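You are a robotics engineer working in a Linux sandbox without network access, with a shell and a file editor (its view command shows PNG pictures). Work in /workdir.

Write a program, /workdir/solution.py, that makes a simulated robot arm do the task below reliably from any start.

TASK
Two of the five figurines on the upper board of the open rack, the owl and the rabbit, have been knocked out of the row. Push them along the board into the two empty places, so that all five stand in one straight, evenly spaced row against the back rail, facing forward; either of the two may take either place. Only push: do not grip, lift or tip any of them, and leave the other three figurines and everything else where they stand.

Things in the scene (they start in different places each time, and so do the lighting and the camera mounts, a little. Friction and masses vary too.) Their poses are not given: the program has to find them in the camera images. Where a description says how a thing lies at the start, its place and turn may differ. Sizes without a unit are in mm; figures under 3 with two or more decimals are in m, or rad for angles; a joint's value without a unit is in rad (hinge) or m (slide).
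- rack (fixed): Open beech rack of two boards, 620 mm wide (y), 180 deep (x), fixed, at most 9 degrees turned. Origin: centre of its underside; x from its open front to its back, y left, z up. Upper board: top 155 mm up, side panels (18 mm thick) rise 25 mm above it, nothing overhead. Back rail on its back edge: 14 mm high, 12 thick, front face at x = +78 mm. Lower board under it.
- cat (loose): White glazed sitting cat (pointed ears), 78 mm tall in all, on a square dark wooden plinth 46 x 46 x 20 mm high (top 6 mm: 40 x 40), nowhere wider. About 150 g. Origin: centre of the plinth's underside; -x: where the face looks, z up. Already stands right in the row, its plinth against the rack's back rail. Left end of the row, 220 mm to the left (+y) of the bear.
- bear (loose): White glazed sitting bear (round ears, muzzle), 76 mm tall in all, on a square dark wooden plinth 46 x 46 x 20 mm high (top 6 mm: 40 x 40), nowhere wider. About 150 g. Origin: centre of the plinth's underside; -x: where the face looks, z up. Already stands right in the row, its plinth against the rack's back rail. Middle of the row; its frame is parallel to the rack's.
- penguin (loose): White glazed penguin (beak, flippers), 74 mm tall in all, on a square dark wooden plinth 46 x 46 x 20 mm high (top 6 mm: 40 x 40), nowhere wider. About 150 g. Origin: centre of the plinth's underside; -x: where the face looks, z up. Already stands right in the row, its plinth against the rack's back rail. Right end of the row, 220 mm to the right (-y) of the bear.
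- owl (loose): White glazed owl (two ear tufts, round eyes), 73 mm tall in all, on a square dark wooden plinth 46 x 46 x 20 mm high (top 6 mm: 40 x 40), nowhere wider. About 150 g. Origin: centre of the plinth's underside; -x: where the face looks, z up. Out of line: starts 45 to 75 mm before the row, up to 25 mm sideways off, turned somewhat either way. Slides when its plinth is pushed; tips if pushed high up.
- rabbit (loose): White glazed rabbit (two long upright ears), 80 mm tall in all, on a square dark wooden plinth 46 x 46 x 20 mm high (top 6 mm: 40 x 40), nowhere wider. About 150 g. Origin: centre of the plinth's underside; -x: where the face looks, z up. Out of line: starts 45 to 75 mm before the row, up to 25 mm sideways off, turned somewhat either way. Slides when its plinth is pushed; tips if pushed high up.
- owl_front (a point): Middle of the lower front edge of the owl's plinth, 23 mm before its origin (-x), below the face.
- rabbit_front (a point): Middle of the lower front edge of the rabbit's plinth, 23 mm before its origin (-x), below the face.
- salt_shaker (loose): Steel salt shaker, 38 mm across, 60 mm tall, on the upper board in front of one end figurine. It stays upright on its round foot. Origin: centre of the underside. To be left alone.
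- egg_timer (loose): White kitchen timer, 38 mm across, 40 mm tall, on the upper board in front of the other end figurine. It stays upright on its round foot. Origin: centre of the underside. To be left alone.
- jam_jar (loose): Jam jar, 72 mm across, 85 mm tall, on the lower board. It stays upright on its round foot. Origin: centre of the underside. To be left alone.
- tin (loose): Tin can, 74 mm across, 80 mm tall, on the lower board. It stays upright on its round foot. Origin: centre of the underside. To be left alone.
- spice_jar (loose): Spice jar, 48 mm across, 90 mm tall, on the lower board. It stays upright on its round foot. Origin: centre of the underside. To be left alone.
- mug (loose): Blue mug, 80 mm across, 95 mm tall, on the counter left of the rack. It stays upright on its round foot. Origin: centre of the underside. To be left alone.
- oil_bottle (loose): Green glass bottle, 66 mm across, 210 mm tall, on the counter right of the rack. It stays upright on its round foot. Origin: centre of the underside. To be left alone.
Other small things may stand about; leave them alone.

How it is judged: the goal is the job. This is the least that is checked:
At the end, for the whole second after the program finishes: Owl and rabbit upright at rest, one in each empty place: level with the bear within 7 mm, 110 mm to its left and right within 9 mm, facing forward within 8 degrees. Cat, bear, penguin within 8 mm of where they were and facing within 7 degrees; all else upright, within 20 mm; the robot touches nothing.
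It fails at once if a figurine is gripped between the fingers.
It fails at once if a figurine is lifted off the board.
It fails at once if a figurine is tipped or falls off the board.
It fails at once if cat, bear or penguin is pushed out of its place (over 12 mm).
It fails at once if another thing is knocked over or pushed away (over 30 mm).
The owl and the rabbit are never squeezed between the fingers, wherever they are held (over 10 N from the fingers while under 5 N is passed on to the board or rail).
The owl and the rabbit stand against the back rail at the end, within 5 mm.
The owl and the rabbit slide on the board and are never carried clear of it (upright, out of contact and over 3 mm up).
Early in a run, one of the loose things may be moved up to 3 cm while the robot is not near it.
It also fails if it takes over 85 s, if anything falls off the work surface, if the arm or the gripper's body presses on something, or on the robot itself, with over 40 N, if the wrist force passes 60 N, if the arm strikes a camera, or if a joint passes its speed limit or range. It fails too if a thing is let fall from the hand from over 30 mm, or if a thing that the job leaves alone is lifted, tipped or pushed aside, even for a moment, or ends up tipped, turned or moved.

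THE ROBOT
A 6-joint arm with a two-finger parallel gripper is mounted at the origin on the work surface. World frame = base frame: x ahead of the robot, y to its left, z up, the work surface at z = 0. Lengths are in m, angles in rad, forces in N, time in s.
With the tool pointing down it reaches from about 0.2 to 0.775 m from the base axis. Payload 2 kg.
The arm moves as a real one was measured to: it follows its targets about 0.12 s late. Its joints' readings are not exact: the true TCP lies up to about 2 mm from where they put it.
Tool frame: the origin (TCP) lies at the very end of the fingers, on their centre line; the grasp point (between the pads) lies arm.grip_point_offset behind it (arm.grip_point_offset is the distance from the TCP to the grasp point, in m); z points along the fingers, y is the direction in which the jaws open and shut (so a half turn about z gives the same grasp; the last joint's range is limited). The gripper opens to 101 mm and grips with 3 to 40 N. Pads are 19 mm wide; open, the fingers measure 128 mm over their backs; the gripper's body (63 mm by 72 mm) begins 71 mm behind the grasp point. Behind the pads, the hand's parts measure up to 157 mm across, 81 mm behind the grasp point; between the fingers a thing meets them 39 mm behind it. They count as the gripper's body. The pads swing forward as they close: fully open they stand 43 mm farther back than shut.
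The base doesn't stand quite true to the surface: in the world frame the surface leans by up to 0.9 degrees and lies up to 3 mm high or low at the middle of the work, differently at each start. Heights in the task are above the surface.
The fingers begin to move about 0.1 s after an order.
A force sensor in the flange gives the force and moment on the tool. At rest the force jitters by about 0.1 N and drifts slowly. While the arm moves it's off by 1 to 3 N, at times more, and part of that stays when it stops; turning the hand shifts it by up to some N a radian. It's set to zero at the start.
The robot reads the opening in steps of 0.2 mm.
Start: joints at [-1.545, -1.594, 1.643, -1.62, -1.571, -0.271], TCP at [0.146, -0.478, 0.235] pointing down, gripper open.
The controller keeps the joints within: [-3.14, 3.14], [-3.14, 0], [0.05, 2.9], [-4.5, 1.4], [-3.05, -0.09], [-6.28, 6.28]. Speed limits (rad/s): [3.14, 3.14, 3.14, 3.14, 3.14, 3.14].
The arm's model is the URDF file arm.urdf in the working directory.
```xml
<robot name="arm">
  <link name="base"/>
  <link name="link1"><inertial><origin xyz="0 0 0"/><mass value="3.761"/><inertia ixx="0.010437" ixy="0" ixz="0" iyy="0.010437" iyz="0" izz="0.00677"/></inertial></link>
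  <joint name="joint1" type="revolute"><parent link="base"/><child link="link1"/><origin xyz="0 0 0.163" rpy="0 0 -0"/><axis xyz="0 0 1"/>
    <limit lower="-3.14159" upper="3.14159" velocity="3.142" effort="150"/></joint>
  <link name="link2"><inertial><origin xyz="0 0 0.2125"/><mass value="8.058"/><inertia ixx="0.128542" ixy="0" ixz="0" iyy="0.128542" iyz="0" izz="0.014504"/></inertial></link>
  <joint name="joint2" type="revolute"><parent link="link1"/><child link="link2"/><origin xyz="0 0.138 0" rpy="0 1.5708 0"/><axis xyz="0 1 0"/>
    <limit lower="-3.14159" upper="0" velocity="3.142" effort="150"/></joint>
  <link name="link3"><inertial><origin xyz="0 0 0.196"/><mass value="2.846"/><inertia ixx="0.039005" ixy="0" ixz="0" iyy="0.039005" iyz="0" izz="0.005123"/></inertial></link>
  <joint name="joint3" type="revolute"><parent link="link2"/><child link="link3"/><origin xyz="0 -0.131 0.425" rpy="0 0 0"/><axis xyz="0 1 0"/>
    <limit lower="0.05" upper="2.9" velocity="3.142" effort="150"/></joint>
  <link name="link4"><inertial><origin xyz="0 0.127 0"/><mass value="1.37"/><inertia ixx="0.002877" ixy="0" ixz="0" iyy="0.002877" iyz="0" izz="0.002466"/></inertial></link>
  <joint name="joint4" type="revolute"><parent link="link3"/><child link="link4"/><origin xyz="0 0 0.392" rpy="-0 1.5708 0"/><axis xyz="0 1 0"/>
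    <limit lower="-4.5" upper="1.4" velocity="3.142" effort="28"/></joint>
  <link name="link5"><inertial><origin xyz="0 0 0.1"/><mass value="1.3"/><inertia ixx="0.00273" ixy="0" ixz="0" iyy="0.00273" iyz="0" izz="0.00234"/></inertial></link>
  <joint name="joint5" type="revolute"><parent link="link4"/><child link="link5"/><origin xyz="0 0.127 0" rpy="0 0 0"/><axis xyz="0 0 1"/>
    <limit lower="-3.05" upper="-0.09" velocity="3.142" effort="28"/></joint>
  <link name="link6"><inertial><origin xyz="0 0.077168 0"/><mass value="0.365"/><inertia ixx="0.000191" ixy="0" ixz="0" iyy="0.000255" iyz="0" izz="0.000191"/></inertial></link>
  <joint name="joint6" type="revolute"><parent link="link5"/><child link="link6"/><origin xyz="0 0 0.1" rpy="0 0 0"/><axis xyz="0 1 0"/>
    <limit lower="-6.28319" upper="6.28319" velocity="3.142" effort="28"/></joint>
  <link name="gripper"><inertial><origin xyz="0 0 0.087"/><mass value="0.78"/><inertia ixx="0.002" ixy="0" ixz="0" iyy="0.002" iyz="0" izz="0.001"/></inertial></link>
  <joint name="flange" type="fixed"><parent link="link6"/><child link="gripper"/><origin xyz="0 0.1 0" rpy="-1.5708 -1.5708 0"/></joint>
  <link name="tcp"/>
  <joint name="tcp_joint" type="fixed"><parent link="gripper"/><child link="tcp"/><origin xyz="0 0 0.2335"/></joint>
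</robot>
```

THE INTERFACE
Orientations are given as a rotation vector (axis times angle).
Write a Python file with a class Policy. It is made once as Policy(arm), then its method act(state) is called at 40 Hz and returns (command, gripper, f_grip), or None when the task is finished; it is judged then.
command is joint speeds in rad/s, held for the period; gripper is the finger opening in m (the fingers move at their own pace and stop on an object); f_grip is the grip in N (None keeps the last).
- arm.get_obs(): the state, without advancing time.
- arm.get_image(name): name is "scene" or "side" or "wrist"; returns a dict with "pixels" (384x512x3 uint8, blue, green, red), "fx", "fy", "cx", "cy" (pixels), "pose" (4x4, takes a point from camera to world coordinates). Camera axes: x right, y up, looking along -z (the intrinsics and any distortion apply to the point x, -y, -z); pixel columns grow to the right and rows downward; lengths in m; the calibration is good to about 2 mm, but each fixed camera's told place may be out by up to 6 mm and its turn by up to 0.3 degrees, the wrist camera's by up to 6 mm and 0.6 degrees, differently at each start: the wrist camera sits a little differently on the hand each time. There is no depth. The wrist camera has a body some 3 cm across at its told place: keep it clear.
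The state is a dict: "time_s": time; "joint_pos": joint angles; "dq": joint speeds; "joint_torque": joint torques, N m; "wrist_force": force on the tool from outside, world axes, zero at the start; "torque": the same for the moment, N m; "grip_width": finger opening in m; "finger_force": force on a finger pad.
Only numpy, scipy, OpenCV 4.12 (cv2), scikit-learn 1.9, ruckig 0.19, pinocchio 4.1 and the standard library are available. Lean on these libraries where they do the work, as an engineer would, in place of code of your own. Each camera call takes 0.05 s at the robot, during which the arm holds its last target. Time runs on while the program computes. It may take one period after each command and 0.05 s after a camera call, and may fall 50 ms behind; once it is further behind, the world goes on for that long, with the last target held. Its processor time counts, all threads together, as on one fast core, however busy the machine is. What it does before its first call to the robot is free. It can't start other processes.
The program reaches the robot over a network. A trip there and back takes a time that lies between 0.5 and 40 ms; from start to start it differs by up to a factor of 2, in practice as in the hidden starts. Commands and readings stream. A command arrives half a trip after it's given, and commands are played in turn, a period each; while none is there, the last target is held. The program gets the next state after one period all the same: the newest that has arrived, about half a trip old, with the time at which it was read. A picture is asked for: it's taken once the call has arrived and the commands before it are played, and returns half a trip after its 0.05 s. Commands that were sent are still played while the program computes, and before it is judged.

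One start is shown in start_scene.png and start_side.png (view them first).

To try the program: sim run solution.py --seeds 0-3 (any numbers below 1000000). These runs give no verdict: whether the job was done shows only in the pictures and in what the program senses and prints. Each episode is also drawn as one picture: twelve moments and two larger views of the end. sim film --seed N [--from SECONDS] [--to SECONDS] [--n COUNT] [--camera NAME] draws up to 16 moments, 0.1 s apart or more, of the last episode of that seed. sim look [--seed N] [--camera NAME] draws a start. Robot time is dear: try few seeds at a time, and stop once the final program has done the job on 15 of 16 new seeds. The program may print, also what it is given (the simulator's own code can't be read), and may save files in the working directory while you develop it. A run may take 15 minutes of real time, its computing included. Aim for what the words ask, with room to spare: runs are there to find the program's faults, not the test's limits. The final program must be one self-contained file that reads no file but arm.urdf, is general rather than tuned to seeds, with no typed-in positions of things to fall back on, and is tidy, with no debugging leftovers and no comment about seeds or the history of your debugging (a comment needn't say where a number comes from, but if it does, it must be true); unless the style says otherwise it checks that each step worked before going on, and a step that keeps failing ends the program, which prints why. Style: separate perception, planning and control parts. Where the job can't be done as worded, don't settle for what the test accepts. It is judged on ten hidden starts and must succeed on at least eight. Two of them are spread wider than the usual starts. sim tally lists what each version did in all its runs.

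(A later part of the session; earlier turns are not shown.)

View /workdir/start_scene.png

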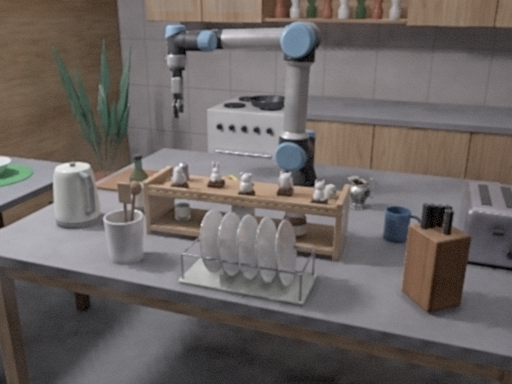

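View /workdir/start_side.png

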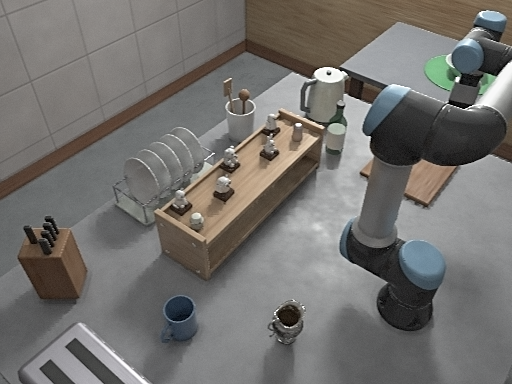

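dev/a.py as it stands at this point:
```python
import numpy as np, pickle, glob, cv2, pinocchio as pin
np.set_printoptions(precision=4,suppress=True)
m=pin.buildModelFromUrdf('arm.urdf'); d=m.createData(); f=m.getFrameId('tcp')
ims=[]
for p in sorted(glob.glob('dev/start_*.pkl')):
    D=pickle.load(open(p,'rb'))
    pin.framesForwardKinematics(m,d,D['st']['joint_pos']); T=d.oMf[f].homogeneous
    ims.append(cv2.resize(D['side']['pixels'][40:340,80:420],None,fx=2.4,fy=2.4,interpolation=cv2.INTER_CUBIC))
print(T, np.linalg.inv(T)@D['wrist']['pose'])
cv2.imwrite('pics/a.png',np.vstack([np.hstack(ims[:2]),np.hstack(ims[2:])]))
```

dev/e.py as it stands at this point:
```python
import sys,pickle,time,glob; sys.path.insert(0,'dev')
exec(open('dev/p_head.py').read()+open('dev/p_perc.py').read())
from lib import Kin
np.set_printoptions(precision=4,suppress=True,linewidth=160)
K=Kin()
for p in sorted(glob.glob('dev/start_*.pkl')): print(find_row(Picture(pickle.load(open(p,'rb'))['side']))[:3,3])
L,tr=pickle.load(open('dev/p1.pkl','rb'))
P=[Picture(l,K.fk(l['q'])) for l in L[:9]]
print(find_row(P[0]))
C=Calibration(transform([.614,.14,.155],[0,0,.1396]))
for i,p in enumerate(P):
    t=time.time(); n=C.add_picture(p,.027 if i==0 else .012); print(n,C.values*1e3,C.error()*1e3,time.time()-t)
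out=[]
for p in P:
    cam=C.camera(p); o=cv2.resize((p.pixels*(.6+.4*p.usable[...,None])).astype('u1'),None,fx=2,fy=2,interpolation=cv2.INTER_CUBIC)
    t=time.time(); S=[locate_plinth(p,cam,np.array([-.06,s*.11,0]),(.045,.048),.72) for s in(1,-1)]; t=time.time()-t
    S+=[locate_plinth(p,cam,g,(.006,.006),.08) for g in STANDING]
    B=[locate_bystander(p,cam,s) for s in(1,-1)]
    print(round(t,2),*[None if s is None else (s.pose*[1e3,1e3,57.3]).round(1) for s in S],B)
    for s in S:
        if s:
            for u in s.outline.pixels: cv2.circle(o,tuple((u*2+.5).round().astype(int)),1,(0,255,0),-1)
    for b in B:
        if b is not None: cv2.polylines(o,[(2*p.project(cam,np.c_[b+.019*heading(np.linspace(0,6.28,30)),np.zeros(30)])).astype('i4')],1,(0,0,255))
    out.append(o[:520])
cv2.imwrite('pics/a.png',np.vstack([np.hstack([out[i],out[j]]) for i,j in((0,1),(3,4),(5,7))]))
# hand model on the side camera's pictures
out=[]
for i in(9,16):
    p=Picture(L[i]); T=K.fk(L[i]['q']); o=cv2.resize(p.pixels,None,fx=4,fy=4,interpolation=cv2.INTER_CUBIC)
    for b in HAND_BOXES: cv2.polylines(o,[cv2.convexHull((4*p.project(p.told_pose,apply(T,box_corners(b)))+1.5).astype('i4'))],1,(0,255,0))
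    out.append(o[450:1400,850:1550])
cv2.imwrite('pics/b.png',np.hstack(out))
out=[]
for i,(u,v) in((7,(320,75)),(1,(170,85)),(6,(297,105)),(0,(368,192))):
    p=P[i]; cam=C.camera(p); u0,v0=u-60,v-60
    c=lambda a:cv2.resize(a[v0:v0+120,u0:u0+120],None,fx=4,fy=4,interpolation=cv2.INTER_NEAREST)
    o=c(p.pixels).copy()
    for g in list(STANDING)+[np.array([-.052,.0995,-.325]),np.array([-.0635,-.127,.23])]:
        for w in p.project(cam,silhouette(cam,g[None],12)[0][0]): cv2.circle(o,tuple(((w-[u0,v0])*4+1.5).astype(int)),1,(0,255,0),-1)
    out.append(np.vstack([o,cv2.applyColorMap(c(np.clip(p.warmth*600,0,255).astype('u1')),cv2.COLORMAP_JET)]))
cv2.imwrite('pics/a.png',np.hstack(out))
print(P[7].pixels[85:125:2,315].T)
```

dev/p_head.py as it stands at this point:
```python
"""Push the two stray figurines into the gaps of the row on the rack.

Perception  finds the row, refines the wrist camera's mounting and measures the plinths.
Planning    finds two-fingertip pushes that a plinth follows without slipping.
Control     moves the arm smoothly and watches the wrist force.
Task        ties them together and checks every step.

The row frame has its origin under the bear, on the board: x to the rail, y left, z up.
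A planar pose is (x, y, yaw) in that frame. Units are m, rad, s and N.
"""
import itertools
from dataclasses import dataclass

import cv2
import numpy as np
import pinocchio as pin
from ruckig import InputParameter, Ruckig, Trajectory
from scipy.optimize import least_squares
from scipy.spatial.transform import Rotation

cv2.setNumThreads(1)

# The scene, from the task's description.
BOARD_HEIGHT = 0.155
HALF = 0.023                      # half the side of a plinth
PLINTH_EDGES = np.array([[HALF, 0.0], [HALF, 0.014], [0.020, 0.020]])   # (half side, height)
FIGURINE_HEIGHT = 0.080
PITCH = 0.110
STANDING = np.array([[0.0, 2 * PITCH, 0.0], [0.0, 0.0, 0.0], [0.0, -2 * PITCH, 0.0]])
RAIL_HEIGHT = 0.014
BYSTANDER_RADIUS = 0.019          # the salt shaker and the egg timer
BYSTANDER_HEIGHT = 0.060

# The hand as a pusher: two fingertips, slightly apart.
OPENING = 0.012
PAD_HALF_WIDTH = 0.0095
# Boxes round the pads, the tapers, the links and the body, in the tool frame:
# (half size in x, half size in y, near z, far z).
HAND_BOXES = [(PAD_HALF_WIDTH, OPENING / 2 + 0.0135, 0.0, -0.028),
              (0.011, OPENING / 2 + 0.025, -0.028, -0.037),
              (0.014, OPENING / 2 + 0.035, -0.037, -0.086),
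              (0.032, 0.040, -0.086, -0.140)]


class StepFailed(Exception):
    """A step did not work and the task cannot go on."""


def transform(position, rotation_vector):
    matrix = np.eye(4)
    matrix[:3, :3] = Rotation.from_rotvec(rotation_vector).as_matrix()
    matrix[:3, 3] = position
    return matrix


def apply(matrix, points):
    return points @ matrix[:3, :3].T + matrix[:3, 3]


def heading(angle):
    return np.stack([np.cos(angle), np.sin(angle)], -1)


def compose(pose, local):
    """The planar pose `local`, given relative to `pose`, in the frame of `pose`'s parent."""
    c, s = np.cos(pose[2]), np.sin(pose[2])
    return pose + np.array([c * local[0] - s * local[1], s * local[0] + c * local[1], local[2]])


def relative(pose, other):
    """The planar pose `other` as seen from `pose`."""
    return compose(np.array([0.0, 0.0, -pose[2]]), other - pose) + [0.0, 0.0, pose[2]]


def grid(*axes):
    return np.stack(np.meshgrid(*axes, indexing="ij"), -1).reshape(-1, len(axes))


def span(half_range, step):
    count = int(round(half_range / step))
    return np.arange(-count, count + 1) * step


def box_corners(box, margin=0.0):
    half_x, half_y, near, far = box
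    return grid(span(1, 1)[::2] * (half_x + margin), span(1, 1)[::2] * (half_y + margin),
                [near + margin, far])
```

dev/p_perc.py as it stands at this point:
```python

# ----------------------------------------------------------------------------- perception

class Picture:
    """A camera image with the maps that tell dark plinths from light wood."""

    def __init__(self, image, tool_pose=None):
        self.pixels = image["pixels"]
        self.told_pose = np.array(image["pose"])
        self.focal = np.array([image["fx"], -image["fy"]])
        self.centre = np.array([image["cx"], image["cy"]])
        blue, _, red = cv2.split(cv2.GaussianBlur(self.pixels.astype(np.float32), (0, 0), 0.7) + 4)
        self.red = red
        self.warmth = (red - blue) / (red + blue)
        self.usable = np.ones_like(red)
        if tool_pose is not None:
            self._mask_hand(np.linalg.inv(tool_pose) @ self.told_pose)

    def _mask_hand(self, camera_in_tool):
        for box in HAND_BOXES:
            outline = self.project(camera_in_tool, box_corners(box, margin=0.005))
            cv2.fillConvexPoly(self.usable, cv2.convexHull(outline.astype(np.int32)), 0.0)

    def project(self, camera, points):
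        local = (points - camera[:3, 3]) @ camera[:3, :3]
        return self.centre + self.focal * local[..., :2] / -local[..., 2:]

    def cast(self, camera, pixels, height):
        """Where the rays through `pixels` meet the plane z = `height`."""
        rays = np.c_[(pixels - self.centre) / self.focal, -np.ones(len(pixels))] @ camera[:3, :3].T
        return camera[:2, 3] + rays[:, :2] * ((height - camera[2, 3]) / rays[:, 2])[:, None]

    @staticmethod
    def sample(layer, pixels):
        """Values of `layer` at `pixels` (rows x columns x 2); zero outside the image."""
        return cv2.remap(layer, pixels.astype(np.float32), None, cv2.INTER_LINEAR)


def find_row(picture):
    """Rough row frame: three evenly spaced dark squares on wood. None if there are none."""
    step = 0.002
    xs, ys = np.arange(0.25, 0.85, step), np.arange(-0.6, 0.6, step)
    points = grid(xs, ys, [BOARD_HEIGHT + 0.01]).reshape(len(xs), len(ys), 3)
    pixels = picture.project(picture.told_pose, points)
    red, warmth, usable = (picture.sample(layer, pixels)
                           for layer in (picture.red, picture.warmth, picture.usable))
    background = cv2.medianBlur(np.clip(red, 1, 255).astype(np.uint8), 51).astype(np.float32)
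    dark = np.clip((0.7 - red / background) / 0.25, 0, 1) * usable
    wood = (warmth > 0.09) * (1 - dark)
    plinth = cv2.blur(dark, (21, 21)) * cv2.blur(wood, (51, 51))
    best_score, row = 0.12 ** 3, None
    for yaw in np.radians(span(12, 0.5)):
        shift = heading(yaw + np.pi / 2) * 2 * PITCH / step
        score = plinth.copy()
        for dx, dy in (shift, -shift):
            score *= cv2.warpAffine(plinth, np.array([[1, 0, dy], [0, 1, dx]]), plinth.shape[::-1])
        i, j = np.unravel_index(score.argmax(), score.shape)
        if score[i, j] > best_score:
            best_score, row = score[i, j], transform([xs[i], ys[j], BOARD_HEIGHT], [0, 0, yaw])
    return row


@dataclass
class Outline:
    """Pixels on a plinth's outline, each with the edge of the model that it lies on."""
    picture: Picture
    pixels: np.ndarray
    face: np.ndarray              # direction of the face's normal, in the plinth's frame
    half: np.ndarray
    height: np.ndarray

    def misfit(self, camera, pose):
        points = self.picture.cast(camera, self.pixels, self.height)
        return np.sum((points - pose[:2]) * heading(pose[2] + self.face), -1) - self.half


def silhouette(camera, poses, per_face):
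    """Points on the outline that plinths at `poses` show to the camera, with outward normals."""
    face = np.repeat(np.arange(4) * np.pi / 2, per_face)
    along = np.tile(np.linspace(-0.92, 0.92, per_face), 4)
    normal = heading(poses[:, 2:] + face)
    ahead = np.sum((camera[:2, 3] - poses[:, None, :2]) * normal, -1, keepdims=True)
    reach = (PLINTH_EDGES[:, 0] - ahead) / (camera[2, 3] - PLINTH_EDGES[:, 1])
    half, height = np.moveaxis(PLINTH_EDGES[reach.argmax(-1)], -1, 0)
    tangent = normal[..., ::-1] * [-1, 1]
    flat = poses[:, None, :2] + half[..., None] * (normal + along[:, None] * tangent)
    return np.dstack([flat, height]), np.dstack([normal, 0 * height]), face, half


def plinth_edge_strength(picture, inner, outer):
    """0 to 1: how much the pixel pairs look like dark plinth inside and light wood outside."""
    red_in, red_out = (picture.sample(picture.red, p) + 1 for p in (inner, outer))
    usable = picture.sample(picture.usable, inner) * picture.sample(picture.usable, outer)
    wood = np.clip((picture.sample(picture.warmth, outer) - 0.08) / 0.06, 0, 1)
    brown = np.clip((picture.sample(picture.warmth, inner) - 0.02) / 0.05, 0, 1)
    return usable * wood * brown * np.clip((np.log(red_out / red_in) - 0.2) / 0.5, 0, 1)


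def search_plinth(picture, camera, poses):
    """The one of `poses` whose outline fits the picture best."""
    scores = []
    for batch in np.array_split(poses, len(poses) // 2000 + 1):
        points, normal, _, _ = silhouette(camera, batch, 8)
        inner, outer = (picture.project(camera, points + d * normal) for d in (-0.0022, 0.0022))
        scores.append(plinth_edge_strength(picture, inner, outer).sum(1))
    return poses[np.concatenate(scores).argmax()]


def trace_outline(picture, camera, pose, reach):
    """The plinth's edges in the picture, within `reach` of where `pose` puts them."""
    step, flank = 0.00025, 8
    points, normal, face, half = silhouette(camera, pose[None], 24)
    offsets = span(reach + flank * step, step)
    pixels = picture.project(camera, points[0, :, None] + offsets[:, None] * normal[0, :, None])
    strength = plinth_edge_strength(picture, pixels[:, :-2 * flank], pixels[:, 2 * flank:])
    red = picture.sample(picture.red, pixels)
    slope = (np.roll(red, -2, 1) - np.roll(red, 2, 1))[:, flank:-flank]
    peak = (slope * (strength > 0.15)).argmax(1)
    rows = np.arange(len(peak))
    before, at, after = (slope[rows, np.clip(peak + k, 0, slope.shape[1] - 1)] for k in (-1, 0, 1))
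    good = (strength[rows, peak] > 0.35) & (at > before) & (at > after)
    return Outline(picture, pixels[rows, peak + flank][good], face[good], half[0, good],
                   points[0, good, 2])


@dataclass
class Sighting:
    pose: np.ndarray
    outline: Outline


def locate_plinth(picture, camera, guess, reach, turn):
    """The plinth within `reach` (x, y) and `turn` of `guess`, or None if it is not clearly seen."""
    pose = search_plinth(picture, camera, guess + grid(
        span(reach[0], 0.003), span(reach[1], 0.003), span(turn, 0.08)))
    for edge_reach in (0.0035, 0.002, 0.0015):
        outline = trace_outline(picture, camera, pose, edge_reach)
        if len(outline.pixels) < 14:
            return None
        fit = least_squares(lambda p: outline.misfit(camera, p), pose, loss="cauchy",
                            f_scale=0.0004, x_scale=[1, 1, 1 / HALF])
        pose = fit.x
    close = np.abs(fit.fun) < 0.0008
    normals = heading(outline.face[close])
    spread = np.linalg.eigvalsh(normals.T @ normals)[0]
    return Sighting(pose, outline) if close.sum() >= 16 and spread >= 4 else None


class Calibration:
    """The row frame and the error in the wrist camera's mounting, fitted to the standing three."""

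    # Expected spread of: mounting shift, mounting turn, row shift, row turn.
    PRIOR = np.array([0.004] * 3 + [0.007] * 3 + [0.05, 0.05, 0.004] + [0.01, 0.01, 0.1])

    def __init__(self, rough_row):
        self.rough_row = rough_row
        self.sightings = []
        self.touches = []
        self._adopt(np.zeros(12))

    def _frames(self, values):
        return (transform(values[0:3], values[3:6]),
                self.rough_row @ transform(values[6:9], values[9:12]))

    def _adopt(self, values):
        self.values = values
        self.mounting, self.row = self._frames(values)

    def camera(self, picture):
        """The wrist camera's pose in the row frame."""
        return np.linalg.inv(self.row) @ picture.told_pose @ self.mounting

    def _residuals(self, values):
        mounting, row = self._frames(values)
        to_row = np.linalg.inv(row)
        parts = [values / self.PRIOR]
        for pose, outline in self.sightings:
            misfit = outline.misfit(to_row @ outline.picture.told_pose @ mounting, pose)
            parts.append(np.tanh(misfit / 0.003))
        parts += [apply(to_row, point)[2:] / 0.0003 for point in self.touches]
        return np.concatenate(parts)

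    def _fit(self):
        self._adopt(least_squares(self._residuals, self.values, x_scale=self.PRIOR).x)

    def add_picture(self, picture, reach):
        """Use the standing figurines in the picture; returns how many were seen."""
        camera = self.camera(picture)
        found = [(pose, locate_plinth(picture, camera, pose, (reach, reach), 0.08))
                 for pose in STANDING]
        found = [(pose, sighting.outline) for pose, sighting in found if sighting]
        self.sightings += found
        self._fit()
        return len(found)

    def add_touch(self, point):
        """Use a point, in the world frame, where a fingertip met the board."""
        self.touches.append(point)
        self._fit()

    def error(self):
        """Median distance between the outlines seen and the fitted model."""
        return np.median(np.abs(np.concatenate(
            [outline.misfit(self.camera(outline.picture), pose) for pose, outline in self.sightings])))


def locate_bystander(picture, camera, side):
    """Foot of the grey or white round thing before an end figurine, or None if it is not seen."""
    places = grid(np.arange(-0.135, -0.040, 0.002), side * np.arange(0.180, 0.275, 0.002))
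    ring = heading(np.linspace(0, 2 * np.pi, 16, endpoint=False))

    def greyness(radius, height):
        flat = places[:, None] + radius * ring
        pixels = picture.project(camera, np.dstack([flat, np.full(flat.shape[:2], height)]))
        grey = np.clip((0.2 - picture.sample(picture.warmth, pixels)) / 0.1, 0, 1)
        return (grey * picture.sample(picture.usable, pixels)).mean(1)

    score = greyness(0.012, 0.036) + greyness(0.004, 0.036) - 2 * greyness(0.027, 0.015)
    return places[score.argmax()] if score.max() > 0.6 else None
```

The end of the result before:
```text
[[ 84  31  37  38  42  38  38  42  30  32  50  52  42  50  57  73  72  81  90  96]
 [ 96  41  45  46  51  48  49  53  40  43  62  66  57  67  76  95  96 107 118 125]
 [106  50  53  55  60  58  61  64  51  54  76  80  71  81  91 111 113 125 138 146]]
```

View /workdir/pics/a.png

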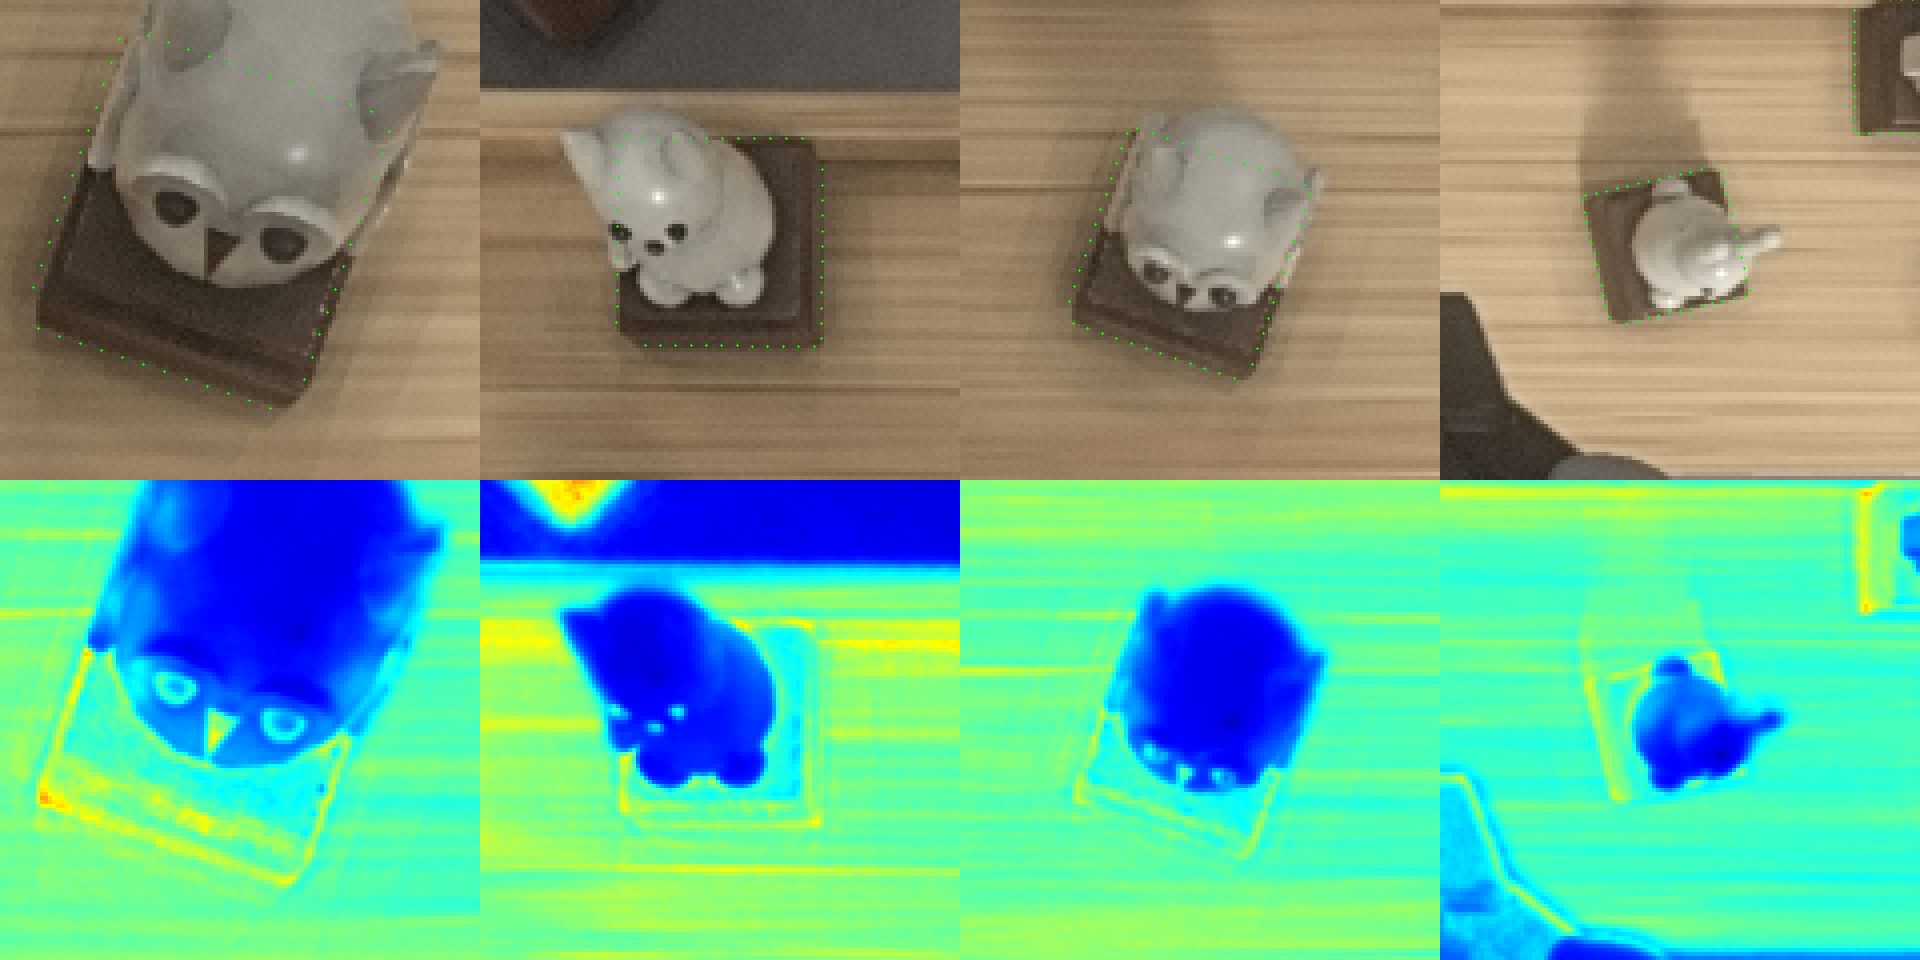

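```bash
cd /workdir; cat >> dev/e.py <<'E'
print('profiles')
G=list(STANDING)+[np.array([-.052,.0995,-.325]),np.array([-.0635,-.127,.23])]
for i,g,f in[(7,3,2),(7,3,1),(1,0,2),(1,0,3),(1,0,0),(1,1,1),(2,1,3),(3,4,1),(3,4,3),(3,2,1),(3,3,3),(0,4,1),(0,4,0),(0,0,3),(0,2,1)]:
    p=P[i]; cam=C.camera(p); pts,n,face,h=silhouette(cam,G[g][None],24); sl=slice(24*f,24*f+24)
    px=p.project(cam,pts[0,sl,None]+span(.007,.0007)[:,None]*n[0,sl,None])
    ok=(p.sample(p.warmth,px)>.13).all(1)
    print(i,g,f,pts[0,sl,2][0],ok.sum(),p.sample(p.pixels[...,1].astype('f4'),px)[ok].mean(0).astype(int))
E
python dev/e.py | sed -n '/profiles/,$p'
```

```text
profiles
7 3 2 0.0 24 [ 43  45  49  57  62  59  55  53  55  63  74  77  81  84  87  94 101 105 108 110 111]
7 3 1 0.014 12 [ 48  47  48  49  53  52  41  40  52  75  76  77  83  85  86  88  94  99 100 105 107]
1 0 2 0.0 24 [ 56  50  47  47  50  56  61  64  62  61  63  74  82  89  93  92  92  93  97  99 100]
1 0 3 0.0 24 [ 63  65  61  57  55  54  58  68  70  70  72  84  89  90  90  94  96  98 101 103 103]
1 0 0 0.014 7 [ 59  57  58  58  59  59  60  55  52  54  63  87 106 106 106 107 110 115 114 117 125]
1 1 1 0.0 24 [ 67  68  66  62  60  62  67  74  75  77  80  88  98 109 119 125 128 128 128 129 130]
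2 1 3 0.0 24 [ 53  52  57  57  56  53  52  53  54  62  64  68  85  93  96  95  96  98 102 104 106]
3 4 1 0.0 24 [ 67  67  68  70  71  70  65  64  65  73  97 117 121 119 118 121 125 127 132 134 135]
3 4 3 0.014 9 [ 68  65  67  71  72  71  72  71  74 104 126 129 130 130 133 136 140 142 142 142 142]
3 2 1 0.0 22 [ 53  58  58  55  55  60  58  55  62  80  88  95 107 115 120 122 122 123 125 127 128]
3 3 3 0.0 24 [ 52  51  49  46  43  42  43  40  40  54  85  99 102 103 106 108 109 110 112 113 114]
0 4 1 0.0 24 [ 82  82  83  84  85  85  85  87  92 104 123 139 146 149 151 153 156 159 160 161 162]
0 4 0 0.0 17 [ 79  79  80  80  79  76  73  72  76  86  95 101 103 103 105 108 114 120 124 125 124]
0 0 3 0.0 24 [ 32  36  41  44  47  46  43  42  41  55  77  89  91  93  95  97  99 100 100 101 101]
0 2 1 0.0 24 [ 73  72  71  71  72  72  73  82  94 103 110 120 133 141 146 149 149 149 149 149 150]
```

```bash
cd /workdir; python - <<'E'
import re
h=open('dev/p_head.py').read()
h=h.replace("""              (0.011, OPENING / 2 + 0.025, -0.028, -0.037),
              (0.014, OPENING / 2 + 0.035, -0.037, -0.086),""","""              (PAD_HALF_WIDTH, OPENING / 2 + 0.022, -0.028, -0.037),
              (0.011, OPENING / 2 + 0.030, -0.037, -0.086),""").replace("import itertools\n","")
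h=h.replace("RAIL_HEIGHT = 0.014\n","RAIL_HEIGHT = 0.014\nTIME_LIMIT = 85.0\n")
open('dev/p_head.py','w').write(h)
p=open('dev/p_perc.py').read()
p=p.replace("""    def misfit(self, camera, pose):
        points = self.picture.cast(camera, self.pixels, self.height)
        return np.sum((points - pose[:2]) * heading(pose[2] + self.face), -1) - self.half
""","""    def misfit(self, camera, pose):
        \"\"\"Distances to the model; lower edges, blurred by their shadows, count for less.\"\"\"
        points = self.picture.cast(camera, self.pixels, self.height)
        distance = np.sum((points - pose[:2]) * heading(pose[2] + self.face), -1) - self.half
        return distance * np.where(self.height > 0, 1.0, 0.6)
""")
a=p.index("def plinth_edge_strength"); b=p.index("def trace_outline")
p=p[:a]+'''def plinth_edge_strength(picture, inner, outer):
    """0 to 1: how much the pixel pairs look like dark plinth inside and light wood outside."""
    red_in, red_out = (picture.sample(picture.red, p) + 1 for p in (inner, outer))
    brown_in, brown_out = (picture.sample(picture.brown, p) for p in (inner, outer))
    return brown_in * brown_out * np.clip((np.log(red_out / red_in) - 0.12) / 0.4, 0, 1)


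def greyness(picture, camera, places, radius, height):
    """Share of a level circle round each of `places` that looks grey or white."""
    flat = places[:, None, :2] + radius * heading(np.linspace(0, 2 * np.pi, 12, endpoint=False))
    pixels = picture.project(camera, np.dstack([flat, np.full(flat.shape[:2], height)]))
    return picture.sample(picture.grey, pixels).mean(1)


def search_plinth(picture, camera, places, yaws):
    """The pose that best explains a white body on a dark square; None without a white body."""
    body = greyness(picture, camera, places, 0.009, 0.04)
    if body.max() < 0.5:
        return None
    body -= greyness(picture, camera, places, 0.030, 0.04)
    likely = np.argsort(-body)[:80]
    poses = np.c_[np.repeat(places[likely], len(yaws), 0), np.tile(yaws, len(likely))]
    points, normal, _, _ = silhouette(camera, poses, 12)
    inner, outer = (picture.project(camera, points + d * normal) for d in (-0.002, 0.002))
    edges = plinth_edge_strength(picture, inner, outer).mean(1)
    return poses[np.argmax(edges + 0.3 * np.repeat(body[likely], len(yaws)))]


'''+p[b:]
p=p.replace("""    red = picture.sample(picture.red, pixels)
""","""    red = np.log(picture.sample(picture.red, pixels) + 1)
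""").replace("strength[rows, peak] > 0.35","strength[rows, peak] > 0.3")
p=p.replace("""    pose = search_plinth(picture, camera, guess + grid(
        span(reach[0], 0.003), span(reach[1], 0.003), span(turn, 0.08)))
""","""    places = guess[:2] + grid(span(reach, 0.002), span(reach, 0.002))
    pose = search_plinth(picture, camera, places, guess[2] + span(turn, 0.06))
    if pose is None:
        return None
""").replace("`reach` (x, y)","`reach`").replace("(reach, reach), 0.08","reach, 0.06").replace("(0.0035, 0.002, 0.0015)","(0.003, 0.002, 0.0015)")
p=p.replace("""        self.warmth = (red - blue) / (red + blue)
        self.usable = np.ones_like(red)
        if tool_pose is not None:
            self._mask_hand(np.linalg.inv(tool_pose) @ self.told_pose)
""","""        self.usable = np.ones_like(red)
        if tool_pose is not None:
            self._mask_hand(np.linalg.inv(tool_pose) @ self.told_pose)
        warmth = (red - blue) / (red + blue)
        self.brown = self.usable * np.clip((warmth - 0.09) / 0.07, 0, 1)
        self.grey = self.usable - self.brown
""")
p=p.replace("""    red, warmth, usable = (picture.sample(layer, pixels)
                           for layer in (picture.red, picture.warmth, picture.usable))""","""    red, brown, usable = (picture.sample(layer, pixels)
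                          for layer in (picture.red, picture.brown, picture.usable))""").replace("(warmth > 0.09) * (1 - dark)","brown * (1 - dark)")
a=p.index("def locate_bystander")
p=p[:a]+'''def locate_bystander(picture, camera, side, stray):
    """The grey or white round thing before an end figurine, or None if it is not seen."""
    places = grid(np.arange(-0.135, -0.040, 0.002), side * np.arange(0.170, 0.275, 0.002))
    places = places[np.linalg.norm(places - stray[:2], axis=1) > 2 * HALF]
    inside, outside = (greyness(picture, camera, places, radius, BYSTANDER_HEIGHT - 0.005)
                       for radius in (0.008, 0.024))
    score = inside - outside
    return places[score.argmax()] if score.max() > 0.5 else None

'''
open('dev/p_perc.py','w').write(p)
e=open('dev/e.py').read()
e=e[:e.index('# hand model')].replace("(.045,.048)",".05").replace("(.006,.006)",".006").replace("cam,s) for","cam,s,np.array([-.06,s*.11])) for")
open('dev/e.py','w').write(e)
E
python dev/e.py
cat > dev/p_rest.py <<'E'

# ------------------------------------------------------------------------------- planning

FRONT = 0.0                       # a push is named by its direction in the plinth's frame
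PUSH_HEIGHT = 0.0085              # of the fingertips: below the plinth's step and the rail's top
HOVER_HEIGHT = FIGURINE_HEIGHT + 0.03
STAND_OFF = 0.007                 # between fingertips and plinth while the hand comes down
SEAT_GAP = 0.004                  # the last stretch to the rail is covered by feel
TILTS = (0.14, 0.07)              # the hand leans away from the figurine
MIN_CLEARANCE = 0.003

# Quasi-static pushing: the plinth follows the fingertips as long as the force stays inside
# their friction cone and passes between them.
MAX_SLANT = 0.4
MAX_LEVER = 0.013
FRICTION_RADIUS = 0.028


def tool_pose(tips, height, tilt):
    """Tool pose in the row frame that puts the fingertips' leading edge at planar pose `tips`."""
    return (transform([tips[0], tips[1], height], [0, 0, tips[2]])
            @ transform([0, 0, 0], [0, -tilt, 0])
            @ transform([-PAD_HALF_WIDTH, 0, 0], [np.pi, 0, 0]))


def tips_at(pose, direction, gap=0.0):
    """Fingertips facing the plinth. On its sides they keep a little forward, off the rail."""
    shift = 0.0 if direction == FRONT else -0.002
    return compose(compose(pose, [shift, 0.0, direction]), [-HALF - gap, 0.0, 0.0])


def gap_to_rail(pose):
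    return HALF - pose[..., 0] - HALF * np.abs(heading(pose[..., 2])).sum(-1)


def roll_out(pose, direction, controls, steps=12):
    """Plinth poses along a push. Controls: length, then slant and lever at its start and end."""
    length, slant, lever = (controls[0], np.linspace(*controls[1:3], steps),
                            np.linspace(*controls[3:5], steps))
    step = length / steps
    turn = step * (MAX_LEVER * lever - HALF * MAX_SLANT * slant) / FRICTION_RADIUS ** 2
    along = pose[2] + direction + np.cumsum(turn) - turn / 2
    shift = step * (heading(along) + MAX_SLANT * slant[:, None] * heading(along + np.pi / 2))
    return pose + np.cumsum(np.vstack([np.zeros(3), np.c_[shift, turn]]), 0)


def plan_path(pose, direction, slot):
    """The gentlest path towards the slot: a front push to the rail, a side push into line."""
    if direction == FRONT:
        goal, slack = slot - [SEAT_GAP, 0, 0], [0.0003, 0.0004, 0.02]
    else:
        goal, slack = np.array([pose[0], slot[1], 0.0]), [0.005, 0.0004, 0.1]

    def residuals(controls):
        path = roll_out(pose, direction, controls)
        into_rail = np.minimum(gap_to_rail(path[1:]) - min(gap_to_rail(pose), 0.001), 0)
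        return np.r_[(path[-1] - goal) / slack, controls[1:], into_rail / 0.0005]

    guess = np.r_[np.linalg.norm((goal - pose)[:2]) + 1e-4, np.zeros(4)]
    fit = least_squares(residuals, guess, bounds=([0, -1, -1, -1, -1], [0.3, 1, 1, 1, 1]),
                        x_scale=[0.02, 1, 1, 1, 1], max_nfev=25)
    return roll_out(pose, direction, fit.x)


class Obstacles:
    """What the hand has to keep clear of on the board."""

    HAND_POINTS = np.vstack([grid(np.linspace(-x, x, 5), np.linspace(-y, y, 13),
                                  np.linspace(near, far, 9)) for x, y, near, far in HAND_BOXES])

    def __init__(self, figurines, bystanders):
        self.plinths = figurines
        self.columns = ([(pose[:2], HALF + 0.001, FIGURINE_HEIGHT) for pose in figurines]
                        + [(place, BYSTANDER_RADIUS + 0.004, BYSTANDER_HEIGHT) for place in bystanders])

    def clearance(self, tool):
        points = apply(tool, self.HAND_POINTS)
        flat, z = points[:, :2], points[:, 2]
        gaps = [np.maximum(HALF - flat[:, 0], z - RAIL_HEIGHT)]
        for place, radius, height in self.columns:
            gaps.append(np.maximum(np.linalg.norm(flat - place, axis=1) - radius, z - height))
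        for pose in self.plinths:
            local = (flat - pose[:2]) @ heading(pose[2] + np.array([0, np.pi / 2])).T
            gaps.append(np.maximum(np.abs(local).max(1) - HALF, z - PLINTH_EDGES[-1, 1]))
        return np.min(gaps)


@dataclass
class Push:
    direction: float
    tilt: float
    start: np.ndarray             # the fingertips' planar pose, standing off the plinth


def fit_hand(path, direction, obstacles):
    """The push along `path`, if there is room for the hand."""
    start = tips_at(path[0], direction, STAND_OFF)
    stations = [start] + [tips_at(pose, direction) for pose in path[::4]]
    for tilt in TILTS:
        if all(obstacles.clearance(tool_pose(tips, PUSH_HEIGHT, tilt)) > MIN_CLEARANCE
               for tips in stations):
            return Push(direction, tilt, start)
    return None


def choose_push(pose, slot, obstacles):
    """From the front if that reaches the slot, otherwise first from the side."""
    front_path = plan_path(pose, FRONT, slot)
    miss = front_path[-1] - slot
    options = [(front_path, FRONT)]
    if abs(slot[1] - pose[1]) > SIDEWAYS_TOLERANCE:
        side = np.sign(slot[1] - pose[1]) * np.pi / 2
        reaches = abs(miss[1]) < 0.0015 and abs(miss[2]) < 0.08
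        options.insert(1 if reaches else 0, (plan_path(pose, side, slot), side))
    return next(filter(None, (fit_hand(*option, obstacles) for option in options)), None)


def choose_touch(obstacles):
    """A free spot before the bear at which to feel for the board, or None."""
    spots = grid(np.arange(-0.11, -0.05, 0.015), span(0.03, 0.015), [0.0])
    room = [obstacles.clearance(tool_pose(spot, 0.0, TILTS[0])) for spot in spots]
    return spots[np.argmax(room)] if max(room) > 0.008 else None


SIDEWAYS_TOLERANCE = 0.003


def in_place(pose, slot):
    return np.all(np.abs(pose - slot) < [0.002, SIDEWAYS_TOLERANCE, np.radians(3.5)])


# -------------------------------------------------------------------------------- control

PERIOD = 0.025
COLLISION_FORCE = 15.0


def profile(start, end, speed, acceleration):
    """Jerk-limited straight motion from rest to rest, one sample a period."""
    size = len(start)
    request, trajectory = InputParameter(size), Trajectory(size)
    request.current_position, request.target_position = list(start), list(end)
    request.max_velocity = [speed] * size
    request.max_acceleration = [acceleration] * size
    request.max_jerk = [8 * acceleration] * size
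    Ruckig(size).calculate(request, trajectory)
    for time in np.arange(PERIOD, trajectory.duration + PERIOD, PERIOD):
        yield np.array(trajectory.at_time(min(time, trajectory.duration))[0])


class Motion:
    """Arm motions, as generators of one joint-speed command a period. Poses are in the world."""

    def __init__(self):
        self.model = pin.buildModelFromUrdf("arm.urdf")
        self.data = self.model.createData()
        self.tcp = self.model.getFrameId("tcp")
        self.state = None
        self.target = None
        self.forces = []

    def update(self, state):
        self.state = state
        self.forces = self.forces[-7:] + [np.array(state["wrist_force"])]
        if self.target is None:
            self.target = np.array(state["joint_pos"])

    def force(self, samples):
        return np.mean(self.forces[-samples:], 0)

    def forward(self, joints):
        pin.framesForwardKinematics(self.model, self.data, np.asarray(joints))
        return self.data.oMf[self.tcp].homogeneous.copy()

    def inverse(self, pose):
        joints = self.target.copy()
        for _ in range(60):
            now = self.forward(joints)
            error = np.r_[pose[:3, 3] - now[:3, 3], pin.log3(pose[:3, :3] @ now[:3, :3].T)]
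            if np.abs(error).max() < 1e-6:
                if np.all((self.model.lowerPositionLimit + 0.1 < joints)
                          & (joints < self.model.upperPositionLimit - 0.1)):
                    return joints
                break
            jacobian = pin.computeFrameJacobian(self.model, self.data, joints, self.tcp,
                                                pin.LOCAL_WORLD_ALIGNED)
            step = np.linalg.lstsq(jacobian, error, rcond=None)[0]
            joints += step * min(1.0, 0.3 / np.abs(step).max())
        raise StepFailed(f"the arm cannot reach {np.round(pose[:3, 3], 3)}")

    def commanded_pose(self):
        return self.forward(self.target)

    def measured_pose(self):
        return self.forward(self.state["joint_pos"])

    def _command(self, joints):
        speed = (joints - self.target) / PERIOD
        speed /= max(1.0, np.abs(speed).max() / 2.2)
        self.target = self.target + speed * PERIOD
        return speed

    def settle(self):
        """Wait until the arm has caught up with its target."""
        for tick in range(24):
            if tick >= 4 and np.abs(self.state["joint_pos"] - self.target).max() < 2e-4:
                return
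            yield np.zeros(6)

    def swing(self, pose):
        """Free motion, straight in joint space."""
        start, end = self.target, self.inverse(pose)
        distance = np.abs(end - start).max() + 1e-9
        for (done,) in profile([0.0], [distance], 1.3, 3.0):
            yield self._command(start + (end - start) * done / distance)

    def follow(self, poses, speed, acceleration=0.6):
        """Move along straight lines through `poses`; fails if the hand runs into something."""
        poses = np.array([self.commanded_pose(), *poses])
        shifts = np.diff(poses[:, :3, 3], axis=0)
        turns = np.array([pin.log3(a[:3, :3].T @ b[:3, :3]) for a, b in zip(poses, poses[1:])])
        lengths = np.maximum(np.linalg.norm(shifts, axis=1), 0.1 * np.linalg.norm(turns, axis=1)) + 1e-9
        ends = np.cumsum(lengths)
        rest = self.force(4)
        for (done,) in profile([0.0], ends[-1:], speed, acceleration):
            if np.linalg.norm(self.force(2) - rest) > COLLISION_FORCE:
                raise StepFailed("the hand ran into something")
            i = min(np.searchsorted(ends, done), len(ends) - 1)
            share = 1 - (ends[i] - done) / lengths[i]
            pose = poses[i] @ transform([0, 0, 0], share * turns[i])
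            pose[:3, 3] += share * shifts[i]
            yield self._command(self.inverse(pose))

    def feel(self, direction, distance, threshold, speed=0.005):
        """Creep along `direction` until it resists; returns the tool's pose then, or None."""
        yield from self.settle()
        rest, pose = self.force(4), self.commanded_pose()
        for tick in range(int(distance / speed / PERIOD) + 8):
            if (rest - self.force(2)) @ direction > threshold:
                return self.measured_pose()
            if tick * speed * PERIOD < distance:
                pose[:3, 3] += direction * speed * PERIOD
            yield self._command(self.inverse(pose))
        return None


# ----------------------------------------------------------------------------------- task

SLOTS = {"left": np.array([0.0, PITCH, 0.0]), "right": np.array([0.0, -PITCH, 0.0])}
TRANSIT_HEIGHT = 0.42             # above the surface, well over everything on it
# Views that measure the row and the camera's mounting: (fingertips' planar pose, height, tilt).
OVERVIEW = ([-0.09, 0.0, 0.0], 0.25, 0.42)
SURVEY_VIEWS = [([-0.07, 0.14, -0.8], 0.14, 0.1), ([-0.07, -0.14, 0.8], 0.14, 0.1),
                ([-0.09, 0.0, 0.0], 0.16, 0.14)]
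STRIDE = 0.014                    # pushed between two looks
MAX_PUSHES = 5                    # for each figurine
PUSH_DURATION = 11.0


class Task:
    """The steps of the job, as generators of joint-speed commands."""

    def __init__(self, arm, motion):
        self.arm = arm
        self.motion = motion
        self.calibration = None
        self.strays = {}
        self.bystanders = {}

    def run(self):
        try:
            yield from self.survey()
            yield from self.feel_board()
            for name in SLOTS:
                yield from self.place(name)
            yield from self.inspect()
        except StepFailed as failure:
            print(f"Stopped: {failure}.")
            yield from self.withdraw()
        yield from self.motion.settle()

    def world(self, tips, height, tilt):
        return self.calibration.row @ tool_pose(tips, height, tilt)

    def obstacles(self, without=None):
        others = [pose for name, pose in self.strays.items() if name != without]
        return Obstacles([*STANDING, *others], self.bystanders.values())

    def photograph(self):
        yield from self.motion.settle()
        return Picture(self.arm.get_image("wrist"), self.motion.measured_pose())

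    def look_for(self, name, picture):
        """Search the whole stretch of board before a slot; returns whether the figurine was seen."""
        camera, slot = self.calibration.camera(picture), SLOTS[name]
        sighting = locate_plinth(picture, camera, slot - [0.055, 0, 0], 0.064, 0.75)
        if sighting is None:
            return False
        self.strays[name] = sighting.pose
        bystander = locate_bystander(picture, camera, np.sign(slot[1]), sighting.pose)
        if bystander is not None:
            self.bystanders[name] = bystander
        return True

    def survey(self):
        rough_row = find_row(Picture(self.arm.get_image("side")))
        raised = self.motion.commanded_pose()
        raised[2, 3] = TRANSIT_HEIGHT
        yield from self.motion.follow([raised], 0.4, 1.2)
        if rough_row is None or not (yield from self.confirm_row(rough_row)):
            yield from self.motion.swing(tool_pose([0.45, 0.0, 0.0], TRANSIT_HEIGHT + 0.08, 0.5))
            rough_row = find_row((yield from self.photograph()))
            if rough_row is None or not (yield from self.confirm_row(rough_row)):
                raise StepFailed("the row of figurines was not found")
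        for view in SURVEY_VIEWS:
            yield from self.motion.swing(self.world(*view))
            picture = yield from self.photograph()
            self.calibration.add_picture(picture, 0.014)
            for name in SLOTS:
                self.look_for(name, picture)
        if self.calibration.error() > 0.0012:
            raise StepFailed("the views of the row do not agree")
        if len(self.strays) < len(SLOTS):
            raise StepFailed("the owl and the rabbit were not both found")

    def confirm_row(self, rough_row):
        self.calibration = Calibration(rough_row)
        yield from self.motion.swing(self.world(*OVERVIEW))
        return self.calibration.add_picture((yield from self.photograph()), 0.036) == len(STANDING)

    def feel_board(self):
        """Pictures leave the board's height uncertain by millimetres; a touch settles it."""
        spot, tilt = choose_touch(self.obstacles()), TILTS[0]
        if spot is None:
            raise StepFailed("there is no room to feel for the board")
        hover = self.world(spot, HOVER_HEIGHT, tilt)
        yield from self.motion.follow([hover], 0.25)
        yield from self.motion.follow([self.world(spot, 0.009, tilt)], 0.2)
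        touch = yield from self.motion.feel(np.array([0.0, 0.0, -1.0]), 0.016, 2.5, speed=0.007)
        if touch is None:
            raise StepFailed("the board is not where it was seen")
        self.calibration.add_touch(apply(touch, np.array([-PAD_HALF_WIDTH, 0.0, 0.0])))
        yield from self.motion.follow([hover], 0.25)

    def place(self, name):
        for _ in range(MAX_PUSHES):
            push = yield from self.line_up(name)
            if push is None:
                return
            if self.motion.state["time_s"] > TIME_LIMIT - PUSH_DURATION:
                raise StepFailed(f"no time is left to push the {name} figurine")
            yield from self.push(name, push)
            yield from self.measure(name)
        if not in_place(self.strays[name], SLOTS[name]):
            raise StepFailed(f"the {name} figurine is still out of place after {MAX_PUSHES} pushes")

    def measure(self, name):
        """Measure the figurine from where the hand hovers, or else from other angles."""
        for view in (None, (-0.09, 0.35), (-0.03, 0.1)):
            if view is not None:
                tips = self.strays[name] * [1, 1, 0] + [view[0], 0, 0]
                yield from self.motion.follow([self.world(tips, HOVER_HEIGHT + 0.03, view[1])], 0.15)
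            if self.look_for(name, (yield from self.photograph())):
                return
        raise StepFailed(f"the {name} figurine cannot be seen")

    def line_up(self, name):
        """Hover over the start of the next push, chosen from a fresh look. None if in place."""
        slot, push = SLOTS[name], None
        for _ in range(4):
            pose = self.strays[name]
            if in_place(pose, slot):
                return None
            previous, push = push, choose_push(pose, slot, self.obstacles(without=name))
            if push is None:
                raise StepFailed(f"there is no room to push the {name} figurine")
            yield from self.motion.follow([self.world(push.start, HOVER_HEIGHT, push.tilt)], 0.2)
            if previous and np.linalg.norm((push.start - previous.start)[:2]) < 0.006:
                return push
            yield from self.measure(name)
        raise StepFailed(f"the {name} figurine is not seen in the same place twice")

    def push(self, name, push):
        """Come down beside the plinth, steer it along its path, let go and rise again."""
        def low(tips):
            return self.world(tips, PUSH_HEIGHT, push.tilt)

        slot, pose, tips = SLOTS[name], self.strays[name], push.start
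        yield from self.motion.follow([low(tips)], 0.18)
        for _ in range(12):
            path = plan_path(pose, push.direction, slot)
            travel = np.r_[0, np.cumsum(np.linalg.norm(np.diff(path[:, :2], axis=0), axis=1))]
            last_stride = travel[-1] < 1.3 * STRIDE
            path = path if last_stride else path[:np.searchsorted(travel, STRIDE) + 1]
            # Keep the fingertips where they are along the face: they must not drag across it.
            aside = relative(tips_at(pose, push.direction), tips)[1]
            stations = [compose(tips_at(p, push.direction), [0.0, aside, 0.0]) for p in path]
            if abs(aside) > 0.006:
                break
            yield from self.motion.follow([low(station) for station in stations], 0.03, 0.2)
            tips, pose = stations[-1], path[-1]
            if last_stride:
                if push.direction == FRONT:
                    tips = yield from self.seat(tips, low)
                break
            pose = yield from self.track(pose)
        self.strays[name] = pose
        clear = compose(tips, [-0.005, 0.0, 0.0])
        yield from self.motion.follow([low(clear)], 0.05)
        yield from self.motion.follow([self.world(clear, HOVER_HEIGHT, push.tilt)], 0.25)

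    def track(self, expected):
        """The pushed plinth's pose; the expected one while the figurine hides too much of it."""
        picture = yield from self.photograph()
        sighting = locate_plinth(picture, self.calibration.camera(picture), expected, 0.008, 0.24)
        return sighting.pose if sighting else expected

    def seat(self, tips, low):
        """Press the plinth lightly against the rail, which squares it; returns the tips' pose."""
        direction = self.calibration.row[:3, 0]
        start = self.motion.commanded_pose()[:3, 3]
        yield from self.motion.feel(direction, -HALF - tips[0] + 0.005, 3.0)
        return tips + [(self.motion.commanded_pose()[:3, 3] - start) @ direction, 0.0, 0.0]

    def inspect(self):
        """A last look at the whole row."""
        yield from self.motion.swing(self.world(*OVERVIEW))
        picture = yield from self.photograph()
        camera = self.calibration.camera(picture)
        for place in (*STANDING, *SLOTS.values()):
            sighting = locate_plinth(picture, camera, place, 0.02, 0.3)
            if sighting is None or np.any(np.abs(sighting.pose - place) > [0.004, 0.006, 0.12]):
                raise StepFailed(f"the figurine at y = {place[1]:.2f} m does not look right")
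        print("All five figurines stand in the row.")

    def withdraw(self):
        """Back off a little and rise clear of the figurines."""
        back = self.motion.commanded_pose()
        back[:2, 3] -= 0.003 * back[:2, 0]
        up = back.copy()
        up[2, 3] = max(up[2, 3], BOARD_HEIGHT + HOVER_HEIGHT)
        try:
            yield from self.motion.settle()
            yield from self.motion.follow([back, up], 0.1)
        except StepFailed as failure:
            print(f"Could not withdraw: {failure}.")


class Policy:
    def __init__(self, arm):
        self.motion = Motion()
        self.steps = Task(arm, self.motion).run()

    def act(self, state):
        self.motion.update(state)
        command = next(self.steps, None)
        return None if command is None else (command, OPENING, 20.0)
E
cat > dev/p_dbg.py <<'E'

import pickle,time as _t
LOG=[]; TR=[]
np.set_printoptions(precision=1,suppress=True,linewidth=200)
def mm(p): return None if p is None else (np.array(p)*[1e3,1e3,57.3]).round(1)
_T=Task
class Task(_T):
    def t(s): return '%5.1f'%s.motion.state['time_s']
    def photograph(s):
        p=yield from _T.photograph(s)
        LOG.append(dict(im=dict(pixels=p.pixels,pose=p.told_pose,fx=p.focal[0],fy=-p.focal[1],cx=p.centre[0],cy=p.centre[1]),tool=s.motion.measured_pose(),t=s.motion.state['time_s'],kind='look'))
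        return p
    def look_for(s,n,p):
        r=_T.look_for(s,n,p); LOG[-1].setdefault('found',[]).append(s.strays[n] if r else None)
        if s.calibration.touches or not r: print(s.t(),'look',n,mm(s.strays[n]) if r else None,s.bystanders.get(n,np.zeros(2))*1e3)
        return r
    def track(s,e):
        r=yield from _T.track(s,e); LOG[-1].update(kind='track',exp=e,found=[r]); print(s.t(),'   track',mm(e),'unseen' if r is e else mm(r-e)); return r
    def push(s,n,p):
        print(s.t(),'PUSH',n,round(p.direction,1),p.tilt,'clear %.1f'%(1e3*s.obstacles(n).clearance(tool_pose(p.start,PUSH_HEIGHT,p.tilt)))); yield from _T.push(s,n,p)
    def seat(s,*a):
        f=s.motion.force(4); r=yield from _T.seat(s,*a); print(s.t(),'   seat',mm(r),s.motion.force(1)-f); return r
    def feel_board(s):
        C=s.calibration; v=C.values.copy(); yield from _T.feel_board(s)
        print(s.t(),'cal',C.values*1e3,'dz %.1f err %.2f n %d'%((C.values-v)[8]*1e3,C.error()*1e3,len(C.sightings)))
    def inspect(s):
        try: yield from _T.inspect(s)
        finally:
            p=Picture(LOG[-1]['im'],LOG[-1]['tool']); S=[locate_plinth(p,s.calibration.camera(p),g,.02,.3) for g in (*STANDING,*SLOTS.values())]
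            print('FINAL',*[mm(x.pose) if x else None for x in S])
    def run(s):
        for c in _T.run(s):
            st=s.motion.state; TR.append(np.r_[st['time_s'],st['wrist_force'],st['joint_pos'],s.motion.target]); yield c
        C=s.calibration; f='dev/logs/%d.pkl'%(_t.time_ns()//1000%10**11); print(f)
        pickle.dump(dict(log=LOG,tr=np.array(TR),rough=C.rough_row,values=C.values,touch=C.touches),open(f,'wb'))
E
mkdir -p dev/logs; cat dev/p_head.py dev/p_perc.py dev/p_rest.py > solution.py
```

```text
[0.614 0.14  0.155]
[ 0.608 -0.052  0.155]
[0.582 0.086 0.155]
[ 0.562 -0.014  0.155]
[[ 0.9903 -0.1392  0.      0.626 ]
 [ 0.1392  0.9903  0.      0.142 ]
 [ 0.      0.      1.      0.155 ]
 [ 0.      0.      0.      1.    ]]
3 [-0.0116 -0.0913 -0.45   -0.4756  4.2452  0.0437 14.3822 -1.7289  0.4499 -8.5665 -0.5735 -8.3441] 0.33092382877646237 0.05168628692626953
2 [ -0.0261  -0.0971   0.2771   0.5427  -0.7228   1.2084  15.1247  -4.1222  -0.2774 -12.756   -0.8988  -6.9711] 0.25775078951354025 0.0389103889465332
2 [ -0.0397  -0.0917   0.0898  -1.2999  -4.0785  -0.8232  14.1563  -6.1751  -0.0898 -13.4255  -0.5482  -8.5874] 0.25326008365295216 0.04201459884643555
2 [ -0.0455   1.1228  -1.331   -0.6757  -4.4468   0.3477  15.6648  -6.5478  -1.3791 -10.4696  -0.0809  -6.3515] 0.26951202589358747 0.04661083221435547
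2 [  3.0099   3.074   -0.6436   0.0832  -5.2617  -0.108   17.9462  -9.9831  -0.8454 -10.4391  -0.5562  -6.5157] 0.2739728253546999 0.0526738166809082
2 [ 2.9834  3.5379  0.9659 -0.2981 -3.3321  1.1931 18.3512 -8.9585  0.2775 -9.4851 -0.0252 -5.1127] 0.3360410625707289 0.06540536880493164
2 [  2.695    3.2738   1.3824   0.4612  -3.8562   0.7858  18.4705  -8.789    0.3703 -10.4588   0.1313  -5.6721] 0.3455367880401835 0.07079744338989258
0 [  2.695    3.2738   1.3824   0.4612  -3.8562   0.7858  18.4705  -8.789    0.3703 -10.4588   0.1313  -5.6721] 0.3455341994834812 0.014738082885742188
3 [  3.096    3.287    0.8784   0.2088  -2.5588   1.309   18.2305  -8.5079   0.3915 -13.7286  -0.0472  -6.1691] 0.41389777143104217 0.08865642547607422
0.08 [-52.1 100.3 -17.6] [ -63.2 -127.1   13.3] [  0.2 220.6   0.3] [-0.   2.  -0.1] [   0.5 -219.7    4. ] [array([-0.085,  0.24 ]), array([-0.083, -0.222])]
0.04 [-50.2  98.  -18.9] None [  0.1 219.8   1.1] [0.3 1.7 0.2] None [array([-0.087,  0.24 ]), None]
0.07 [-52.1 100.3 -18.7] [ -63.2 -126.8   11.2] None [-0.5 -0.9 -0.2] [  -0.3 -221.2    0.4] [None, array([-0.087, -0.226])]
0.07 [-55.2 101.2 -18.7] [ -64.3 -126.4   13.7] None [ 0.3 -1.1 -0.5] [   1.1 -220.7    0.7] [None, array([-0.071, -0.228])]
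0.03 None None None [-0.4 -0.2  0. ] [  -0.4 -220.2    0.6] [None, None]
0.03 [-52.9  98.4 -18.2] None [ -0.3 220.1   0.1] [0.8 1.5 1.5] None [None, None]
0.03 [-51.7  98.7 -18.6] None [  0.1 219.7   0.6] [-0.2  1.7  0.1] None [array([-0.087,  0.24 ]), None]
0.03 [-51.2  98.3 -18.6] None None None None [array([-0.087,  0.242]), None]
0.06 [-50.4  97.8 -19.2] [ -62.9 -127.5   12.3] [ -0.3 221.1  -0.4] [ 0.3  1.4 -0.2] [  -0.4 -221.7    0.4] [array([-0.087,  0.242]), array([-0.087, -0.214])]
```

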